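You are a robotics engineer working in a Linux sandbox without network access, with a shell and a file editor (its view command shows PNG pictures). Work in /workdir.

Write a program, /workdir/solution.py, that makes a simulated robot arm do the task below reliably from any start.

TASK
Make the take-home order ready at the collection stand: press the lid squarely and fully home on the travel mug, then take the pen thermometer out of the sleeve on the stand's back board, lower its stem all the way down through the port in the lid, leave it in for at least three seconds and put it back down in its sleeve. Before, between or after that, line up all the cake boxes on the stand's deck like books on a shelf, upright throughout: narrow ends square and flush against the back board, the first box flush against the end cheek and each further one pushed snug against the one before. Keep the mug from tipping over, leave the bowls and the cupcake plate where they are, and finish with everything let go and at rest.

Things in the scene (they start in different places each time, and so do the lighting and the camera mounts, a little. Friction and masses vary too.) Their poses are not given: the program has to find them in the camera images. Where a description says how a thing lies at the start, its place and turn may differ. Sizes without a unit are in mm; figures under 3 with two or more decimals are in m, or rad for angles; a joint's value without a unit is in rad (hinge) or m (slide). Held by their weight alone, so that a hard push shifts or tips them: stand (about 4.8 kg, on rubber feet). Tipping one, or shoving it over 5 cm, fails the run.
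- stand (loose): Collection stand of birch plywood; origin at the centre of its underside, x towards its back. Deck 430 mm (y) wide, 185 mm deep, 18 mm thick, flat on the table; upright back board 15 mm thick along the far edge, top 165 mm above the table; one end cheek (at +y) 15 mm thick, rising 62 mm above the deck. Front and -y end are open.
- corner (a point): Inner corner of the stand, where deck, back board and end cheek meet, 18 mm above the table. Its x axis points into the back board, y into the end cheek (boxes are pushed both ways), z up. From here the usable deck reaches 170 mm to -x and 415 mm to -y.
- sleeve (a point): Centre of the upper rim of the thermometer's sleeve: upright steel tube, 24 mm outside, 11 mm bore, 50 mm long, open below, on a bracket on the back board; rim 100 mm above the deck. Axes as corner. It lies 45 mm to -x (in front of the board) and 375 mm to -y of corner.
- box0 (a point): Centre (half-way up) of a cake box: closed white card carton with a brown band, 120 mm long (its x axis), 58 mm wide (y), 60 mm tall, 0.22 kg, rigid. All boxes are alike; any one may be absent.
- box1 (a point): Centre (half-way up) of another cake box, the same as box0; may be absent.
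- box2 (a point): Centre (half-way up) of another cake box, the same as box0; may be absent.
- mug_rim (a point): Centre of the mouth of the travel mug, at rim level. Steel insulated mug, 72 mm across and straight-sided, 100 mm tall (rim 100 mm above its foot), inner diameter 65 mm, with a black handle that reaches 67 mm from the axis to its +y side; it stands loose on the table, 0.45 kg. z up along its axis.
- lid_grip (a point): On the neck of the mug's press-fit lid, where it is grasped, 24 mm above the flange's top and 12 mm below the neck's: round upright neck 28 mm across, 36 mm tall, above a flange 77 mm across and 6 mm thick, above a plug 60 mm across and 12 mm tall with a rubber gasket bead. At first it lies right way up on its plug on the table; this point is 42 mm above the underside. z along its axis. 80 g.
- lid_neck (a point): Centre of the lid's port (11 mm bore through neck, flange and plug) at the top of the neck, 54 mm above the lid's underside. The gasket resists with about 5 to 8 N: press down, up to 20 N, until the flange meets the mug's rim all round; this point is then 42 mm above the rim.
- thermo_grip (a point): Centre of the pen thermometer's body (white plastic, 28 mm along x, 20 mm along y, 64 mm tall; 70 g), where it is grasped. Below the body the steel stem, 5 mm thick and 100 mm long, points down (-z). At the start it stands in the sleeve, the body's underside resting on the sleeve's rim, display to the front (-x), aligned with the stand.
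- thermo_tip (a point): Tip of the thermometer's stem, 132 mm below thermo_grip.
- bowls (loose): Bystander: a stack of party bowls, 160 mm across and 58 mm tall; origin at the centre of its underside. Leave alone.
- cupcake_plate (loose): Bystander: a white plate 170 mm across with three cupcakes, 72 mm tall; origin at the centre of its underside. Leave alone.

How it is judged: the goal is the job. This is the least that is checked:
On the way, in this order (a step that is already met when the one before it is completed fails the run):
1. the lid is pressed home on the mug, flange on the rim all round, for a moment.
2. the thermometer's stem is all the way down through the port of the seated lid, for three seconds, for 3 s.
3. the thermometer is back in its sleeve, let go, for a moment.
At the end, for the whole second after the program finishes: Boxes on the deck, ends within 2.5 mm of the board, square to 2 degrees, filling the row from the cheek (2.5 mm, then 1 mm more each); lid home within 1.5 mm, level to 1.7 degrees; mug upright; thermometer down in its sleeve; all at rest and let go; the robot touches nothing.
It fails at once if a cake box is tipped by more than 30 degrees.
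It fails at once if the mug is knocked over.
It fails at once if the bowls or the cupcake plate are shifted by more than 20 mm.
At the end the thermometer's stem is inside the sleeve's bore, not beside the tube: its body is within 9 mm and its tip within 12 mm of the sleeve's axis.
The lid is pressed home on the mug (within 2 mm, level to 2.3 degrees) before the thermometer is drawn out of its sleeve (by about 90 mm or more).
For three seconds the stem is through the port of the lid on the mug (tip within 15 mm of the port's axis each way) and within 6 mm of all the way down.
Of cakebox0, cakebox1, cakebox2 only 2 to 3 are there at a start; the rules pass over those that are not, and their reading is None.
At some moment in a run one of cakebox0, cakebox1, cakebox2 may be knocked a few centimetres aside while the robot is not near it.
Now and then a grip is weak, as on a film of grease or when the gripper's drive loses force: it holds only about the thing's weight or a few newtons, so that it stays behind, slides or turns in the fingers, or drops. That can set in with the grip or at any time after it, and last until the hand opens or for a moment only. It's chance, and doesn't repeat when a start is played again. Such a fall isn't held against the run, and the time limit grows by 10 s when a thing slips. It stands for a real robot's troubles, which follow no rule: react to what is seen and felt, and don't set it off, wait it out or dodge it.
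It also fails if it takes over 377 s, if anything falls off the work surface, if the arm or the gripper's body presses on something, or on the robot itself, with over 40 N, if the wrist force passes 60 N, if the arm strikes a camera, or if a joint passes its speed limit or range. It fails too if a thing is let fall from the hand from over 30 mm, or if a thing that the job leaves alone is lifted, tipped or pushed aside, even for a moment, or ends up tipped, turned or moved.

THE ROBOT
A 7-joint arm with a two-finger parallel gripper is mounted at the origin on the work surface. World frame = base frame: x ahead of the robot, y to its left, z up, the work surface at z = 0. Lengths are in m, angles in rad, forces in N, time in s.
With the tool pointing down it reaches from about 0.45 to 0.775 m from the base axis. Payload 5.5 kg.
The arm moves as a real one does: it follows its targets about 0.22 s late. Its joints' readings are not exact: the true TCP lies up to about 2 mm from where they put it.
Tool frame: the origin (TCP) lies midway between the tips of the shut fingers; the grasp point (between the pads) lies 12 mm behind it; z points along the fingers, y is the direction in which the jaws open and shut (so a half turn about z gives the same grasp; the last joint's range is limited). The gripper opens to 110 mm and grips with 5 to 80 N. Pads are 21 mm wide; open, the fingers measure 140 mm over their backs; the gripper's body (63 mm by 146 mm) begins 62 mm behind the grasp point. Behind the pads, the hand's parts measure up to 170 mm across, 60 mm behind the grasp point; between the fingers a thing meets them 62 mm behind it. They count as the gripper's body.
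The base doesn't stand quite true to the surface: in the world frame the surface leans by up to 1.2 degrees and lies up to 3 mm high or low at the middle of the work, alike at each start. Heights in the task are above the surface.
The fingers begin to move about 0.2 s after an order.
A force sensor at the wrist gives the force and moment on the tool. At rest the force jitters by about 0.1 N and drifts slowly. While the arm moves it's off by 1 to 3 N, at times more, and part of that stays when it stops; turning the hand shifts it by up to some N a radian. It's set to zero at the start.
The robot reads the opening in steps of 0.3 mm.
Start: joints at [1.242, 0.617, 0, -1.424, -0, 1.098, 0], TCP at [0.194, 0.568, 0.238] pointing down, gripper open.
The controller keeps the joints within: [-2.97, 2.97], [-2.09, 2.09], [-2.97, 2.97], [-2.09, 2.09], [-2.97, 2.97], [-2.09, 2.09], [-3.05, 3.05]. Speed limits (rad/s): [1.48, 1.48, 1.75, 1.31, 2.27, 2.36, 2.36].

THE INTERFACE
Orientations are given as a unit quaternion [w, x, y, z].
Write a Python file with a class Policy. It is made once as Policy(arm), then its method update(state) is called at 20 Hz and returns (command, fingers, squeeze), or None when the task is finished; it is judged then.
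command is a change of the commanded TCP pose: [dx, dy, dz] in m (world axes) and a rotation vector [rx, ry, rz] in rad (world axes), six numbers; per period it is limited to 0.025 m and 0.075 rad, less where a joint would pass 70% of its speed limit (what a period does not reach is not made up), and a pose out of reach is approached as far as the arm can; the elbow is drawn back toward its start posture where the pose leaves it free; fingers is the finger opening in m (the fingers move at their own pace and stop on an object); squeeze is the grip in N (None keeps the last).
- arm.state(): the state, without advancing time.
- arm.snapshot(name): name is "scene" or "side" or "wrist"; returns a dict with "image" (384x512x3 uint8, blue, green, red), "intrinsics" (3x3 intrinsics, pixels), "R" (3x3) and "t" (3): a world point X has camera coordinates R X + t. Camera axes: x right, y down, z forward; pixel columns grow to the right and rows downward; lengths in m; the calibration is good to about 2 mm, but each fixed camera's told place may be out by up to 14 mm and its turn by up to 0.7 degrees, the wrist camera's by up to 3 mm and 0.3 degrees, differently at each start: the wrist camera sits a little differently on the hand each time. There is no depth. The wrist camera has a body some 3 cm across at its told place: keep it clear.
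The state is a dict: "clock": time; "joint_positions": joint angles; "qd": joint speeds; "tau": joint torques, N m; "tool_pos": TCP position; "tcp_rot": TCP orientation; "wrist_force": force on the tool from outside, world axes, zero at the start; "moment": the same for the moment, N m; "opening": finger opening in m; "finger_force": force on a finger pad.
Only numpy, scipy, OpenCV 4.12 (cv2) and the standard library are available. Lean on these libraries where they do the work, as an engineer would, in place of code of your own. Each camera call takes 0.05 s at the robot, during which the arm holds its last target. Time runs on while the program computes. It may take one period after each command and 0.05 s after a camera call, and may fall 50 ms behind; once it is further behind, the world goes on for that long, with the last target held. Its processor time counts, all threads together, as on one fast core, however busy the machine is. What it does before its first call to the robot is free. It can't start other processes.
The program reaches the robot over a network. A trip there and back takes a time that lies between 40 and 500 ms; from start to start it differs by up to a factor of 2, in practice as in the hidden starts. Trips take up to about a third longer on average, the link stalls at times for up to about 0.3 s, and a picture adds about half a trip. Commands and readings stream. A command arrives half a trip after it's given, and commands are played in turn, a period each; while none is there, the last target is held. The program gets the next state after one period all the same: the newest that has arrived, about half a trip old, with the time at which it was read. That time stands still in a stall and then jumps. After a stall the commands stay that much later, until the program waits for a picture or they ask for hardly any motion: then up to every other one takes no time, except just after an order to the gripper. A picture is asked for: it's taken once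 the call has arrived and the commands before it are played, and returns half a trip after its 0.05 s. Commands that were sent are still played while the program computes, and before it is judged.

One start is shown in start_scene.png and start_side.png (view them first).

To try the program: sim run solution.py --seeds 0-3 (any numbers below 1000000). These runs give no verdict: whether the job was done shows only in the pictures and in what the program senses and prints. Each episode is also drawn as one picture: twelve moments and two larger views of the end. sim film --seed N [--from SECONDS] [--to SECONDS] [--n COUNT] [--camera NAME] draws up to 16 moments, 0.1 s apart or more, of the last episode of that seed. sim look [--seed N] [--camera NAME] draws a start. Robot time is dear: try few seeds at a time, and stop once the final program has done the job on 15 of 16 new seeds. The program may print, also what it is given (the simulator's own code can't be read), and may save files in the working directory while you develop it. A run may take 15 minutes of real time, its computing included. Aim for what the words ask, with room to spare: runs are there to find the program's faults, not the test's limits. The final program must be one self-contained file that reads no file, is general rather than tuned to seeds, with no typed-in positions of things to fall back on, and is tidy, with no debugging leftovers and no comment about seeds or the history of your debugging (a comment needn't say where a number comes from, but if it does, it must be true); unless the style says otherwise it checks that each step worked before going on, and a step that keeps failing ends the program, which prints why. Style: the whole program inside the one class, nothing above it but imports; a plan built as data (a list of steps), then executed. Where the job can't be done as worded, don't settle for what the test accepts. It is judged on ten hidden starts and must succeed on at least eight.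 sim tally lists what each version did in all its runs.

```bash
cd /workdir; ls -la; sim --help; nproc; python3 -c "import cv2,scipy,numpy;print(cv2.__version__,scipy.__version__,numpy.__version__)"
```

View /workdir/start_scene.png

View /workdir/start_side.png

```text
total 528
drwxr-xr-x  3 agent agent   4096 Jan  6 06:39 .
drwxr-xr-x 23 root  root    4096 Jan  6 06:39 ..
drwxr-xr-x  2 agent agent   4096 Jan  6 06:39 pics
-rw-r--r--  1 agent agent 281522 Jan  1  1970 start_scene.png
-rw-r--r--  1 agent agent 244906 Jan  1  1970 start_side.png
usage: sim [-h] {run,look,film,tally} ...

positional arguments:
  {run,look,film,tally}

options:
  -h, --help            show this help message and exit
4
4.12.0 1.16.1 2.3.5
```

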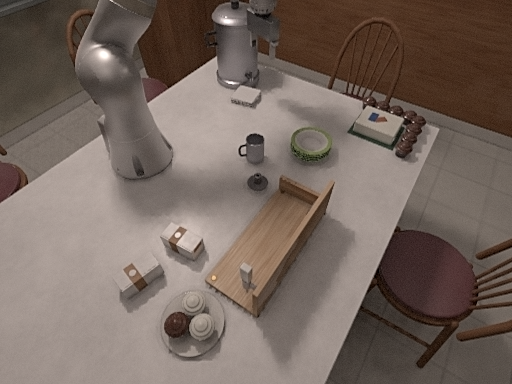

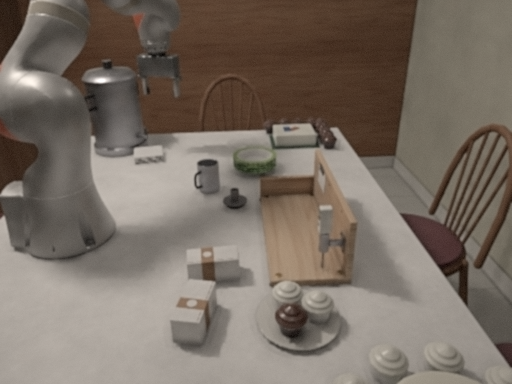

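```bash
cd /workdir; for c in run look film tally; do sim $c --help; done; ls pics; for s in 0 1; do sim look --seed $s; done; sim look --seed 0 --camera wrist; ls pics
```

```text
usage: sim run [-h] [--seeds SEEDS] [--film] program

positional arguments:
  program

options:
  -h, --help     show this help message and exit
  --seeds SEEDS
  --film
usage: sim look [-h] [--seed SEED] [--camera CAMERA]

options:
  -h, --help       show this help message and exit
  --seed SEED
  --camera CAMERA
usage: sim film [-h] [--seed SEED] [--from START] [--to STOP] [--n N]
                [--camera CAMERA]

options:
  -h, --help       show this help message and exit
  --seed SEED
  --from START
  --to STOP
  --n N
  --camera CAMERA
usage: sim tally [-h] [program]

positional arguments:
  program

options:
  -h, --help  show this help message and exit
picture: /workdir/pics/look_1.png
picture: /workdir/pics/look_2.png
picture: /workdir/pics/look_3.png
look_1.png
look_2.png
look_3.png
```

View /workdir/pics/look_1.png

View /workdir/pics/look_2.png

View /workdir/pics/look_3.png

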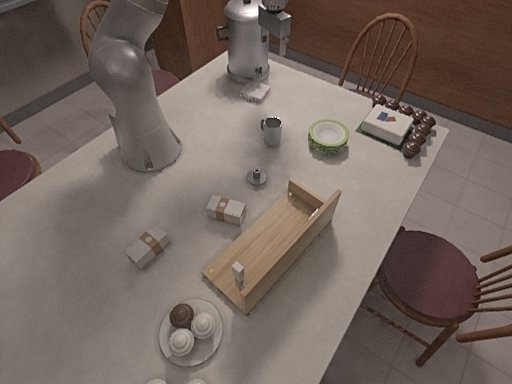

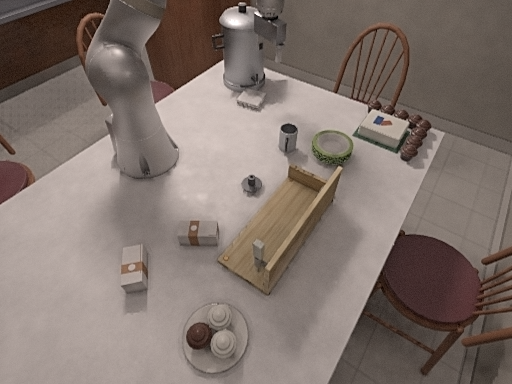

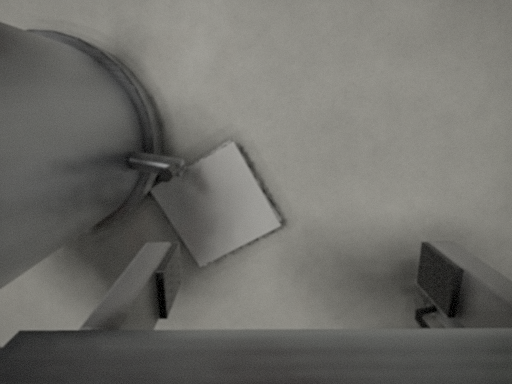

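```bash
cd /workdir; for s in 2 3 4 5 6 7 8 9 10 11 12 13; do sim look --seed $s >/dev/null; done; ls pics; python3 -c "
import cv2,numpy as np
ims=[cv2.imread(f'pics/look_{i}.png') for i in range(4,16)]
cv2.imwrite('m.png',np.vstack([np.hstack(ims[i*4:i*4+4]) for i in range(3)]))"
```

View /workdir/m.png

```text
look_1.png
look_10.png
look_11.png
look_12.png
look_13.png
look_14.png
look_15.png
look_2.png
look_3.png
look_4.png
look_5.png
look_6.png
look_7.png
look_8.png
look_9.png
```

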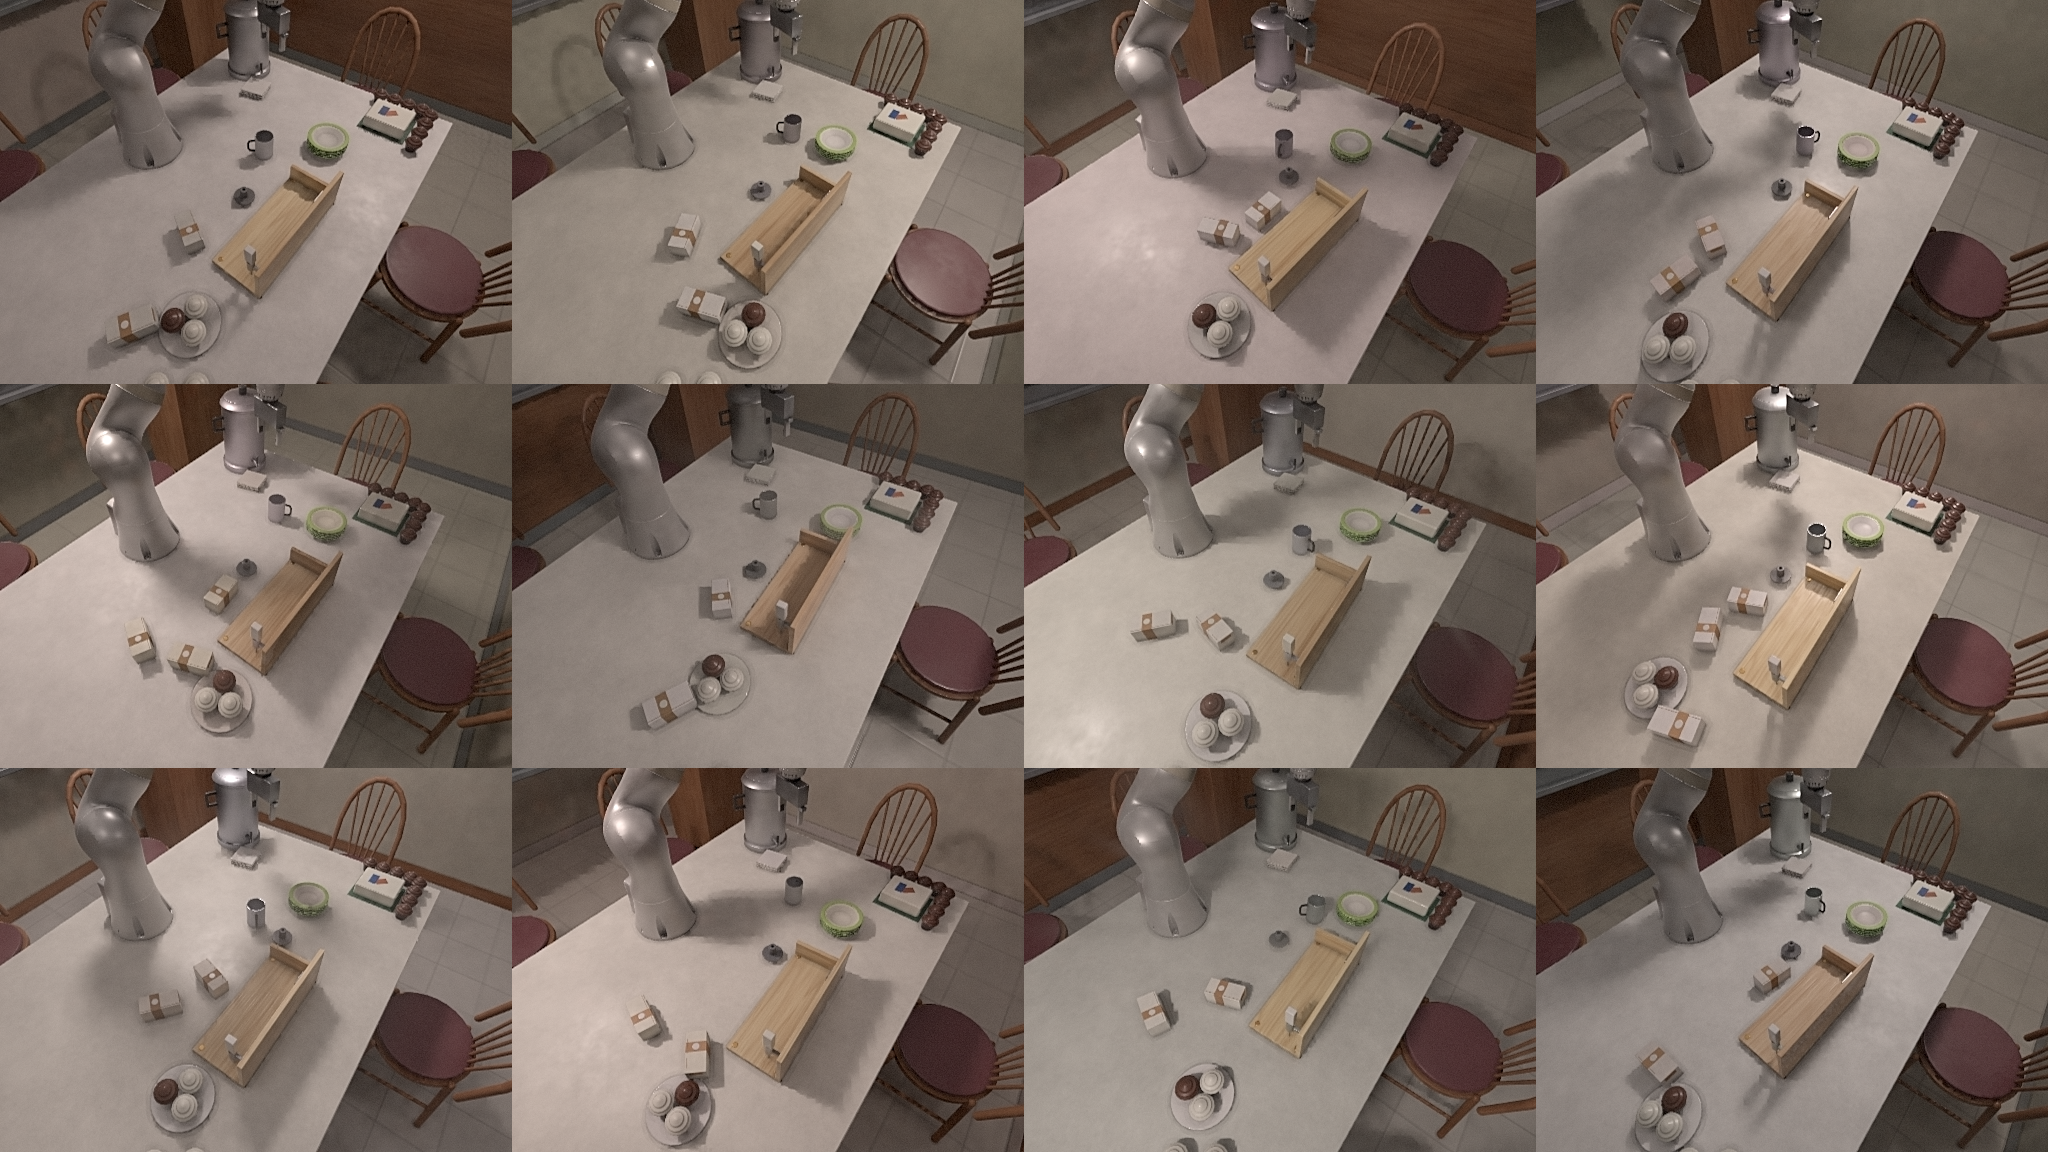

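```bash
mkdir -p /workdir/dev/data; cd /workdir; cat > dev/probe.py <<'E'
import numpy as np, pickle, time, os
from scipy.spatial.transform import Rotation as Ro
class Policy:
    def __init__(s,arm):
        s.arm=arm; s.st=arm.state(); s.p=np.array(s.st['tool_pos']); s.R=s.rot(); s.g=s.run(); s.shots=[]; s.log=[]; s.f=0.11
    def rot(s): return Ro.from_quat(s.st['tcp_rot'],scalar_first=True)
    def update(s,st):
        s.st=st; s.log.append((dict(st),s.p.copy()))
        c=next(s.g,None)
        if c is None:
            n=len(os.listdir('/workdir/dev/data'))
            pickle.dump((s.shots,s.log),open(f'/workdir/dev/data/p{n}.pkl','wb')); return None
        return c,s.f,30
    def wait(s,t):
        for _ in range(int(t*20)): yield np.zeros(6)
    def move(s,p,yaw,v=0.25):
        R=Ro.from_euler('z',yaw)*Ro.from_matrix(np.diag([-1,1,-1.]))
        d=np.array(p)-s.p; w=(R*s.R.inv()).as_rotvec()
        n=int(max(np.linalg.norm(d)/v,np.linalg.norm(w)/0.9,0.3)*1.5*20)
        u=np.linspace(0,1,n+1); u=np.diff(3*u**2-2*u**3)
        for k in u:
            s.p=s.p+d*k; yield np.r_[d*k,w*k]
        s.R=R
    def shot(s,n):
        a=s.arm.snapshot(n); a['name']=n; a['st']=s.arm.state(); s.shots.append(a); return a
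    def run(s):
        print(s.st, s.R.as_matrix())
        for n in('scene','side','wrist'):
            a=s.shot(n); R=np.array(a['R']); C=-R.T@a['t']; print(n,a['intrinsics'],C,R)
        T=s.R.as_matrix(); print('cam in tool',T.T@(C-s.p),T.T@R.T)
        for p,y in [((0.42,0.36,0.33),0.6),((0.5,0.2,0.33),0),((0.62,0.1,0.33),0),((0.62,-0.15,0.33),0),((0.45,-0.15,0.33),0),((0.42,-0.38,0.33),-0.6)]:
            yield from s.move(p,y); yield from s.wait(1.0)
            s.shot('wrist'); print(s.st['clock'],s.st['tool_pos']-s.p,(s.rot()*s.R.inv()).as_rotvec(),s.st['joint_positions'],s.st['wrist_force'])
        s.f=0; yield from s.wait(2); s.shot('wrist')
E
sim run dev/probe.py --seeds 0
```

```text
seed 0: ran (19.52 s)
  peaks (forces smoothed over 0.04 s; joint_speed as a share of its limit): {'wrist_N': 1.72, 'joint_speed': 0.58}
  printed:
    {'clock': 0.0, 'joint_positions': array([ 1.24199433e+00,  6.17297031e-01,  1.08403575e-05, -1.42439761e+00,
           -7.40555373e-08,  1.09828298e+00,  1.07194605e-05]), 'qd': array([-6.64943963e-04, -3.87607419e-04, -6.26048643e-04, -1.43559213e-05,
            4.79279620e-04,  1.10576721e-03, -9.83781978e-05]), 'tau': array([ 9.15459761e-01, -5.97957438e+01, -1.73224152e-02,  2.48980391e+01,
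           -5.91092383e-01, -5.79417057e-02,  7.79713022e-03]), 'tool_pos': array([0.19375034, 0.56789037, 0.23751289]), 'tcp_rot': array([ 6.54941914e-04, -5.81845499e-01,  8.13298938e-01,  4.72382324e-04]), 'wrist_force': array([0., 0., 0.]), 'moment': array([-0.00348707, -0.00225557, -0.00524511]), 'finger_force': 0.0, 'opening': 0.11040799999999999} [[-3.22910773e-01 -9.46429272e-01  5.15620069e-04]
     [-9.46428034e-01  3.22911184e-01  1.53052609e-03]
     [-1.61503418e-03  6.22607517e-06 -9.99998696e-01]]
    scene [[308.19914574   0.         255.65964101]
     [  0.         308.19914574 191.15560977]
     [  0.           0.           1.        ]] [ 0.8562715  -0.46797052  0.92577923] [[ 8.11682886e-01  5.84098308e-01  2.41620116e-04]
     [ 4.69396677e-01 -6.52043299e-01 -5.95404313e-01]
     [-3.47617105e-01  4.83392907e-01 -8.03426192e-01]]
    side [[413.172121     0.         251.49162963]
     [  0.         413.172121   186.51798789]
     [  0.           0.           1.        ]] [ 0.47696796 -1.00669096  0.62887481] [[ 0.99928633 -0.0349082   0.01443079]
     [-0.00301576 -0.45454594 -0.89071819]
     [ 0.03765283  0.89003899 -0.45432682]]
    wrist [[325.95479936   0.         255.94083465]
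     [  0.         325.95479936 195.54509219]
     [  0.           0.           1.        ]] [0.19797647 0.63741149 0.37614839] [[ 9.46564914e-01 -3.22513222e-01  2.93362942e-04]
     [-3.10624716e-01 -9.11427121e-01  2.69838634e-01]
     [-8.67591484e-02 -2.55510909e-01 -9.62905512e-01]]
    cam in tool [-0.0673853   0.01845027 -0.13852674] [[-4.20927132e-04  9.62468447e-01  2.71393277e-01]
     [-9.99999867e-01 -3.24007032e-04 -4.01927903e-04]
     [-2.98909594e-04 -2.71393410e-01  9.62468455e-01]]
    3.5583 [ 1.77916934e-07 -5.78810532e-06 -6.92790970e-06] [-2.42442628e-05  1.72707399e-05  7.16391875e-06] [ 0.80180289  0.43074591 -0.12969963 -1.46983986  0.05703074  1.24472109
      0.06554067] [ 2.73812536 -1.42788235 -0.06544247]
    5.8667 [-2.88552704e-09  1.76757242e-06 -2.71371049e-06] [1.71558902e-06 2.21141450e-05 3.09512822e-05] [ 0.51583743  0.39997813 -0.18292007 -1.51759369  0.0752102   1.2309306
      0.32192484] [ 4.04189973 -4.10338222  0.01714759]
    8.0083 [-4.83113000e-06 -5.16146703e-06  3.99317813e-08] [-1.71501151e-06  1.76922296e-05  5.42006237e-06] [ 0.22549869  0.60668236 -0.11070891 -1.198373    0.06475452  1.33989618
      0.11958013] [ 4.0951651  -4.05158305  0.00546045]
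    10.7167 [ 9.54516662e-06 -2.18657993e-07 -2.90594440e-06] [-1.15992761e-05  4.12826836e-08  1.05570482e-05] [-0.19545606  0.63034736 -0.07300548 -1.15807212  0.04402009  1.35464292
     -0.26392538] [ 4.13663969 -4.12254432  0.06351522]
    13.0083 [ 2.64207580e-06 -1.45816236e-05  1.60810467e-06] [-1.29246169e-05  2.54710220e-05 -6.47733028e-06] [-0.279601    0.25258918 -0.05050835 -1.71151258  0.0136365   1.17785233
     -0.33372484] [ 4.37332466 -4.22921852  0.05260387]
    15.6 [-5.96282238e-06 -3.94493290e-06 -9.71051225e-06] [1.73320454e-05 3.35503184e-05 1.31677725e-05] [-0.63239577  0.46172966 -0.14775224 -1.42544265  0.0689385   1.25950571
     -0.18602749] [ 3.55340064 -7.28225167  0.08764968]
seed 0 drawn, picture: /workdir/pics/film_1_0.png
1 run
```

```bash
cd /workdir; cat > dev/mont.py <<'E'
import cv2,numpy as np
def mont(ims,c=3,path='/workdir/m.png',s=1):
    ims=[cv2.resize(i,None,fx=s,fy=s,interpolation=cv2.INTER_CUBIC) for i in ims]
    while len(ims)%c: ims.append(np.zeros_like(ims[0]))
    cv2.imwrite(path,np.vstack([np.hstack(ims[i:i+c]) for i in range(0,len(ims),c)]))
E
cd dev; python3 -c "
import pickle;from mont import *
sh,log=pickle.load(open('data/p0.pkl','rb'))
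mont([s['image'] for s in sh[1:]],3,s=1.3); print(sh[0].keys())
for st,p in log[::4]: print(round(st['clock'],2),np.round(st['tool_pos']-p,4),np.round(st['wrist_force'],1),np.round(st['moment'],2),st['opening'],st['finger_force'])
"
```

View /workdir/m.png

```text
dict_keys(['image', 'intrinsics', 'R', 't', 'name', 'st'])
0.0 [0. 0. 0.] [0. 0. 0.] [-0.   -0.   -0.01] 0.11040799999999999 0.0
0.85 [-0.007   0.0064 -0.0029] [-0. -0. -0.] [ 0.01 -0.    0.01] 0.11040799999999999 0.0
1.04 [-0.0246  0.0225 -0.01  ] [-0.5  0.7 -0. ] [ 0.05  0.03 -0.  ] 0.11011199999999999 0.0
1.26 [-0.0411  0.0378 -0.0168] [-0.8  0.7 -0.3] [ 0.04  0.03 -0.01] 0.11011199999999999 0.0
1.46 [-0.0533  0.0493 -0.0218] [-0.1  0.3 -0.7] [0.03 0.02 0.01] 0.11011199999999999 0.0
1.66 [-0.0599  0.0558 -0.0246] [0.8 0.1 0.4] [0.01 0.   0.  ] 0.11011199999999999 0.0
1.86 [-0.0611  0.0571 -0.0251] [ 1.9 -1.  -0.3] [ 0.   -0.05  0.02] 0.11011199999999999 0.0
2.06 [-0.0567  0.0532 -0.0234] [ 1.9 -0.6  0.1] [-0.   -0.05  0.02] 0.11011199999999999 0.0
2.25 [-0.0482  0.0452 -0.0199] [ 2.7 -1.1  0.7] [-0.04 -0.08  0.01] 0.11011199999999999 0.0
2.46 [-0.0315  0.0297 -0.013 ] [ 2.6 -1.4 -0.2] [-0.06 -0.11  0.  ] 0.11011199999999999 0.0
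2.66 [-0.0125  0.0119 -0.0052] [ 3.3 -1.9  0.1] [-0.08 -0.13  0.03] 0.11011199999999999 0.0
2.84 [-0.0029  0.0028 -0.0012] [ 3.2 -2.1  0.2] [-0.07 -0.13  0.02] 0.11011199999999999 0.0
3.06 [-0.0004  0.0004 -0.0002] [ 2.9 -1.5 -0. ] [-0.06 -0.1   0.02] 0.11011199999999999 0.0
3.26 [-0.0001  0.     -0.    ] [ 2.8 -1.4 -0.1] [-0.05 -0.09  0.02] 0.11011199999999999 0.0
3.46 [-0.  0. -0.] [ 2.8 -1.4 -0.1] [-0.05 -0.09  0.03] 0.11011199999999999 0.0
3.91 [-0.002   0.0041 -0.    ] [ 2.8 -1.4 -0.2] [-0.04 -0.07  0.02] 0.11011199999999999 0.0
4.12 [-0.0155  0.0309 -0.    ] [ 2.5 -0.9 -0. ] [-0.01 -0.07  0.02] 0.11011199999999999 0.0
4.31 [-0.0308  0.0618 -0.    ] [ 2.3 -0.3 -0.3] [ 0.03 -0.06  0.03] 0.11011199999999999 0.0
4.52 [-0.0371  0.0751 -0.    ] [ 3.1 -1.2 -0.5] [-0.01 -0.08  0.04] 0.11011199999999999 0.0
4.71 [-0.0332  0.0679 -0.    ] [ 3.2 -3.6  0.3] [-0.08 -0.13  0.04] 0.11011199999999999 0.0
4.92 [-0.0166  0.0345 -0.    ] [ 4.7 -4.4  0.2] [-0.17 -0.16  0.06] 0.11011199999999999 0.0
5.12 [-0.0039  0.0084  0.    ] [ 4.1 -5.3 -0.3] [-0.21 -0.17  0.04] 0.11011199999999999 0.0
5.31 [-0.0007  0.0014 -0.    ] [ 4.3 -4.6 -0.3] [-0.15 -0.15  0.05] 0.11011199999999999 0.0
5.51 [-0.0001  0.0002 -0.    ] [ 4.  -4.2  0. ] [-0.15 -0.15  0.05] 0.11011199999999999 0.0
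5.72 [-0.  0. -0.] [ 4.  -4.1 -0.1] [-0.11 -0.13  0.04] 0.11011199999999999 0.0
6.17 [-0.0011  0.0009 -0.    ] [ 3.9 -4.1  0. ] [-0.13 -0.15  0.05] 0.11011199999999999 0.0
6.37 [-0.0225  0.0187  0.    ] [ 3.4 -3.8 -0.1] [-0.12 -0.1   0.05] 0.11011199999999999 0.0
6.56 [-0.0518  0.0434  0.0001] [ 1.8 -3.9 -0.1] [-0.07 -0.05  0.04] 0.11011199999999999 0.0
6.77 [-0.0612  0.0518  0.0002] [ 3.4 -3.9 -0.3] [-0.1  -0.09  0.04] 0.11011199999999999 0.0
6.96 [-0.0482  0.0413  0.0002] [ 3.8 -4.4  0.4] [-0.14 -0.13  0.06] 0.11011199999999999 0.0
7.17 [-0.0166  0.0146  0.0001] [ 5.3 -4.3  1. ] [-0.17 -0.22  0.05] 0.11011199999999999 0.0
7.36 [-0.0032  0.0028 -0.    ] [ 4.8 -4.8  0.1] [-0.18 -0.17  0.04] 0.11011199999999999 0.0
7.57 [-0.0004  0.0004 -0.    ] [ 4.2 -4.1 -0. ] [-0.14 -0.14  0.05] 0.11011199999999999 0.0
7.77 [-0.0001  0.     -0.    ] [ 4.1 -4.1 -0. ] [-0.13 -0.14  0.05] 0.11011199999999999 0.0
7.95 [-0.  0. -0.] [ 4.2 -4.  -0.1] [-0.13 -0.13  0.05] 0.11011199999999999 0.0
8.42 [-0.      0.0075 -0.    ] [ 4.2 -4.  -0. ] [-0.15 -0.14  0.05] 0.11011199999999999 0.0
8.62 [-0.      0.0351 -0.    ] [ 4.1 -3.6 -0.2] [-0.07 -0.14  0.05] 0.11011199999999999 0.0
8.82 [ 0.0001  0.0638 -0.    ] [ 4.1 -2.8 -0.6] [-0.05 -0.14  0.05] 0.11011199999999999 0.0
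9.02 [ 0.0003  0.0815 -0.    ] [ 4.  -3.5  0.5] [-0.09 -0.14  0.05] 0.11011199999999999 0.0
9.22 [0.0006 0.086  0.    ] [ 3.7 -4.6 -0.7] [-0.1  -0.14  0.06] 0.11011199999999999 0.0
9.41 [0.0007 0.0791 0.    ] [ 3.7 -4.4  1.2] [-0.14 -0.13  0.05] 0.11011199999999999 0.0
9.6 [0.0006 0.058  0.    ] [ 5.2 -5.3  1.1] [-0.16 -0.14  0.05] 0.11011199999999999 0.0
9.81 [0.0003 0.0267 0.    ] [ 4.  -4.7 -0.1] [-0.16 -0.14  0.03] 0.11011199999999999 0.0
10.0 [ 0.0001  0.0068 -0.    ] [ 4.  -4.8 -0.3] [-0.21 -0.13  0.05] 0.11011199999999999 0.0
10.21 [ 0.     0.001 -0.   ] [ 4.  -4.2 -0.1] [-0.14 -0.15  0.05] 0.11011199999999999 0.0
10.42 [-0.      0.0001 -0.    ] [ 4.1 -4.2  0.1] [-0.13 -0.14  0.05] 0.11011199999999999 0.0
10.6 [0. 0. 0.] [ 4.2 -4.1  0.1] [-0.14 -0.13  0.05] 0.11011199999999999 0.0
11.1 [ 0.0048 -0.      0.    ] [ 4.1 -4.2  0. ] [-0.13 -0.15  0.05] 0.11011199999999999 0.0
11.31 [ 0.0358  0.     -0.0001] [ 5.  -4.3  0. ] [-0.14 -0.18  0.05] 0.11011199999999999 0.0
11.5 [ 0.0698 -0.0001 -0.    ] [ 5.6 -4.4 -1.2] [-0.13 -0.23  0.04] 0.11011199999999999 0.0
11.71 [ 0.0806 -0.0004  0.0004] [ 4.6 -4.6  0.3] [-0.13 -0.2   0.07] 0.11011199999999999 0.0
11.91 [ 0.0664 -0.0005  0.0006] [ 4.7 -4.4  0.6] [-0.14 -0.13  0.04] 0.11011199999999999 0.0
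12.11 [ 0.0286 -0.0004  0.0006] [ 3.1 -4.4 -0. ] [-0.14 -0.06  0.05] 0.11011199999999999 0.0
12.31 [ 0.0059 -0.0002  0.0002] [ 3.2 -4.3 -0. ] [-0.14 -0.08  0.05] 0.11011199999999999 0.0
12.51 [ 0.0009 -0.      0.    ] [ 4.1 -3.9 -0.1] [-0.14 -0.12  0.06] 0.11011199999999999 0.0
12.71 [ 0.0001 -0.     -0.    ] [ 4.3 -4.2 -0. ] [-0.13 -0.15  0.04] 0.11011199999999999 0.0
12.9 [ 0.  0. -0.] [ 4.3 -4.1  0.1] [-0.15 -0.14  0.05] 0.11011199999999999 0.0
13.35 [0.0005 0.0036 0.    ] [ 4.3 -4.2  0.1] [-0.12 -0.15  0.06] 0.11011199999999999 0.0
13.54 [0.0037 0.0286 0.    ] [ 4.2 -3.5 -0. ] [-0.11 -0.14  0.06] 0.11011199999999999 0.0
13.75 [0.0079 0.0594 0.    ] [ 4.1 -2.8  0.2] [-0.05 -0.15  0.05] 0.11011199999999999 0.0
13.93 [0.0112 0.0825 0.    ] [ 3.6 -4.2  0.1] [-0.11 -0.16  0.06] 0.11011199999999999 0.0
14.15 [0.0118 0.0845 0.0001] [ 4.  -3.8 -0. ] [-0.14 -0.14  0.05] 0.11011199999999999 0.0
14.35 [0.0106 0.0742 0.0001] [ 4.2 -6.  -0. ] [-0.2  -0.13  0.06] 0.11011199999999999 0.0
14.54 [0.0073 0.0501 0.0001] [ 4.  -7.4  0. ] [-0.24 -0.11  0.06] 0.11011199999999999 0.0
14.74 [0.0026 0.0173 0.    ] [ 3.4 -8.4 -0. ] [-0.3  -0.12  0.07] 0.11011199999999999 0.0
14.95 [ 0.0004  0.0028 -0.    ] [ 3.4 -7.7 -0.1] [-0.25 -0.12  0.08] 0.11011199999999999 0.0
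15.15 [ 0.0001  0.0004 -0.    ] [ 3.3 -7.1  0. ] [-0.22 -0.12  0.08] 0.11011199999999999 0.0
15.35 [ 0.  0. -0.] [ 3.6 -7.2  0.1] [-0.23 -0.12  0.07] 0.11011199999999999 0.0
15.55 [-0.  0. -0.] [ 3.6 -7.2  0. ] [-0.24 -0.13  0.07] 0.11011199999999999 0.0
16.01 [-0. -0. -0.] [ 3.6 -7.1  0.1] [-0.24 -0.12  0.09] 0.11011199999999999 0.0
16.21 [ 0. -0. -0.] [ 3.5 -7.1 -0. ] [-0.22 -0.11  0.07] 0.10507999999999999 0.0
16.4 [ 0. -0. -0.] [ 3.5 -7.1  0. ] [-0.23 -0.11  0.07] 0.033743999999999996 0.0
16.6 [ 0. -0. -0.] [ 3.6 -7.2  0.1] [-0.22 -0.12  0.07] 0.000592 0.0
16.79 [-0. -0.  0.] [ 3.5 -7.2 -0. ] [-0.24 -0.12  0.06] 0.000592 0.0
17.01 [ 0. -0. -0.] [ 3.6 -7.1  0. ] [-0.23 -0.11  0.06] 0.000592 0.0
17.2 [-0. -0. -0.] [ 3.6 -7.2  0.1] [-0.23 -0.11  0.07] 0.000592 0.0
17.4 [-0. -0. -0.] [ 3.5 -7.2  0.1] [-0.23 -0.1   0.07] 0.000592 0.0
17.6 [-0. -0. -0.] [ 3.6 -7.2 -0. ] [-0.23 -0.11  0.06] 0.000592 0.0
17.81 [ 0. -0. -0.] [ 3.6 -7.1 -0.1] [-0.24 -0.11  0.07] 0.000592 0.0
```

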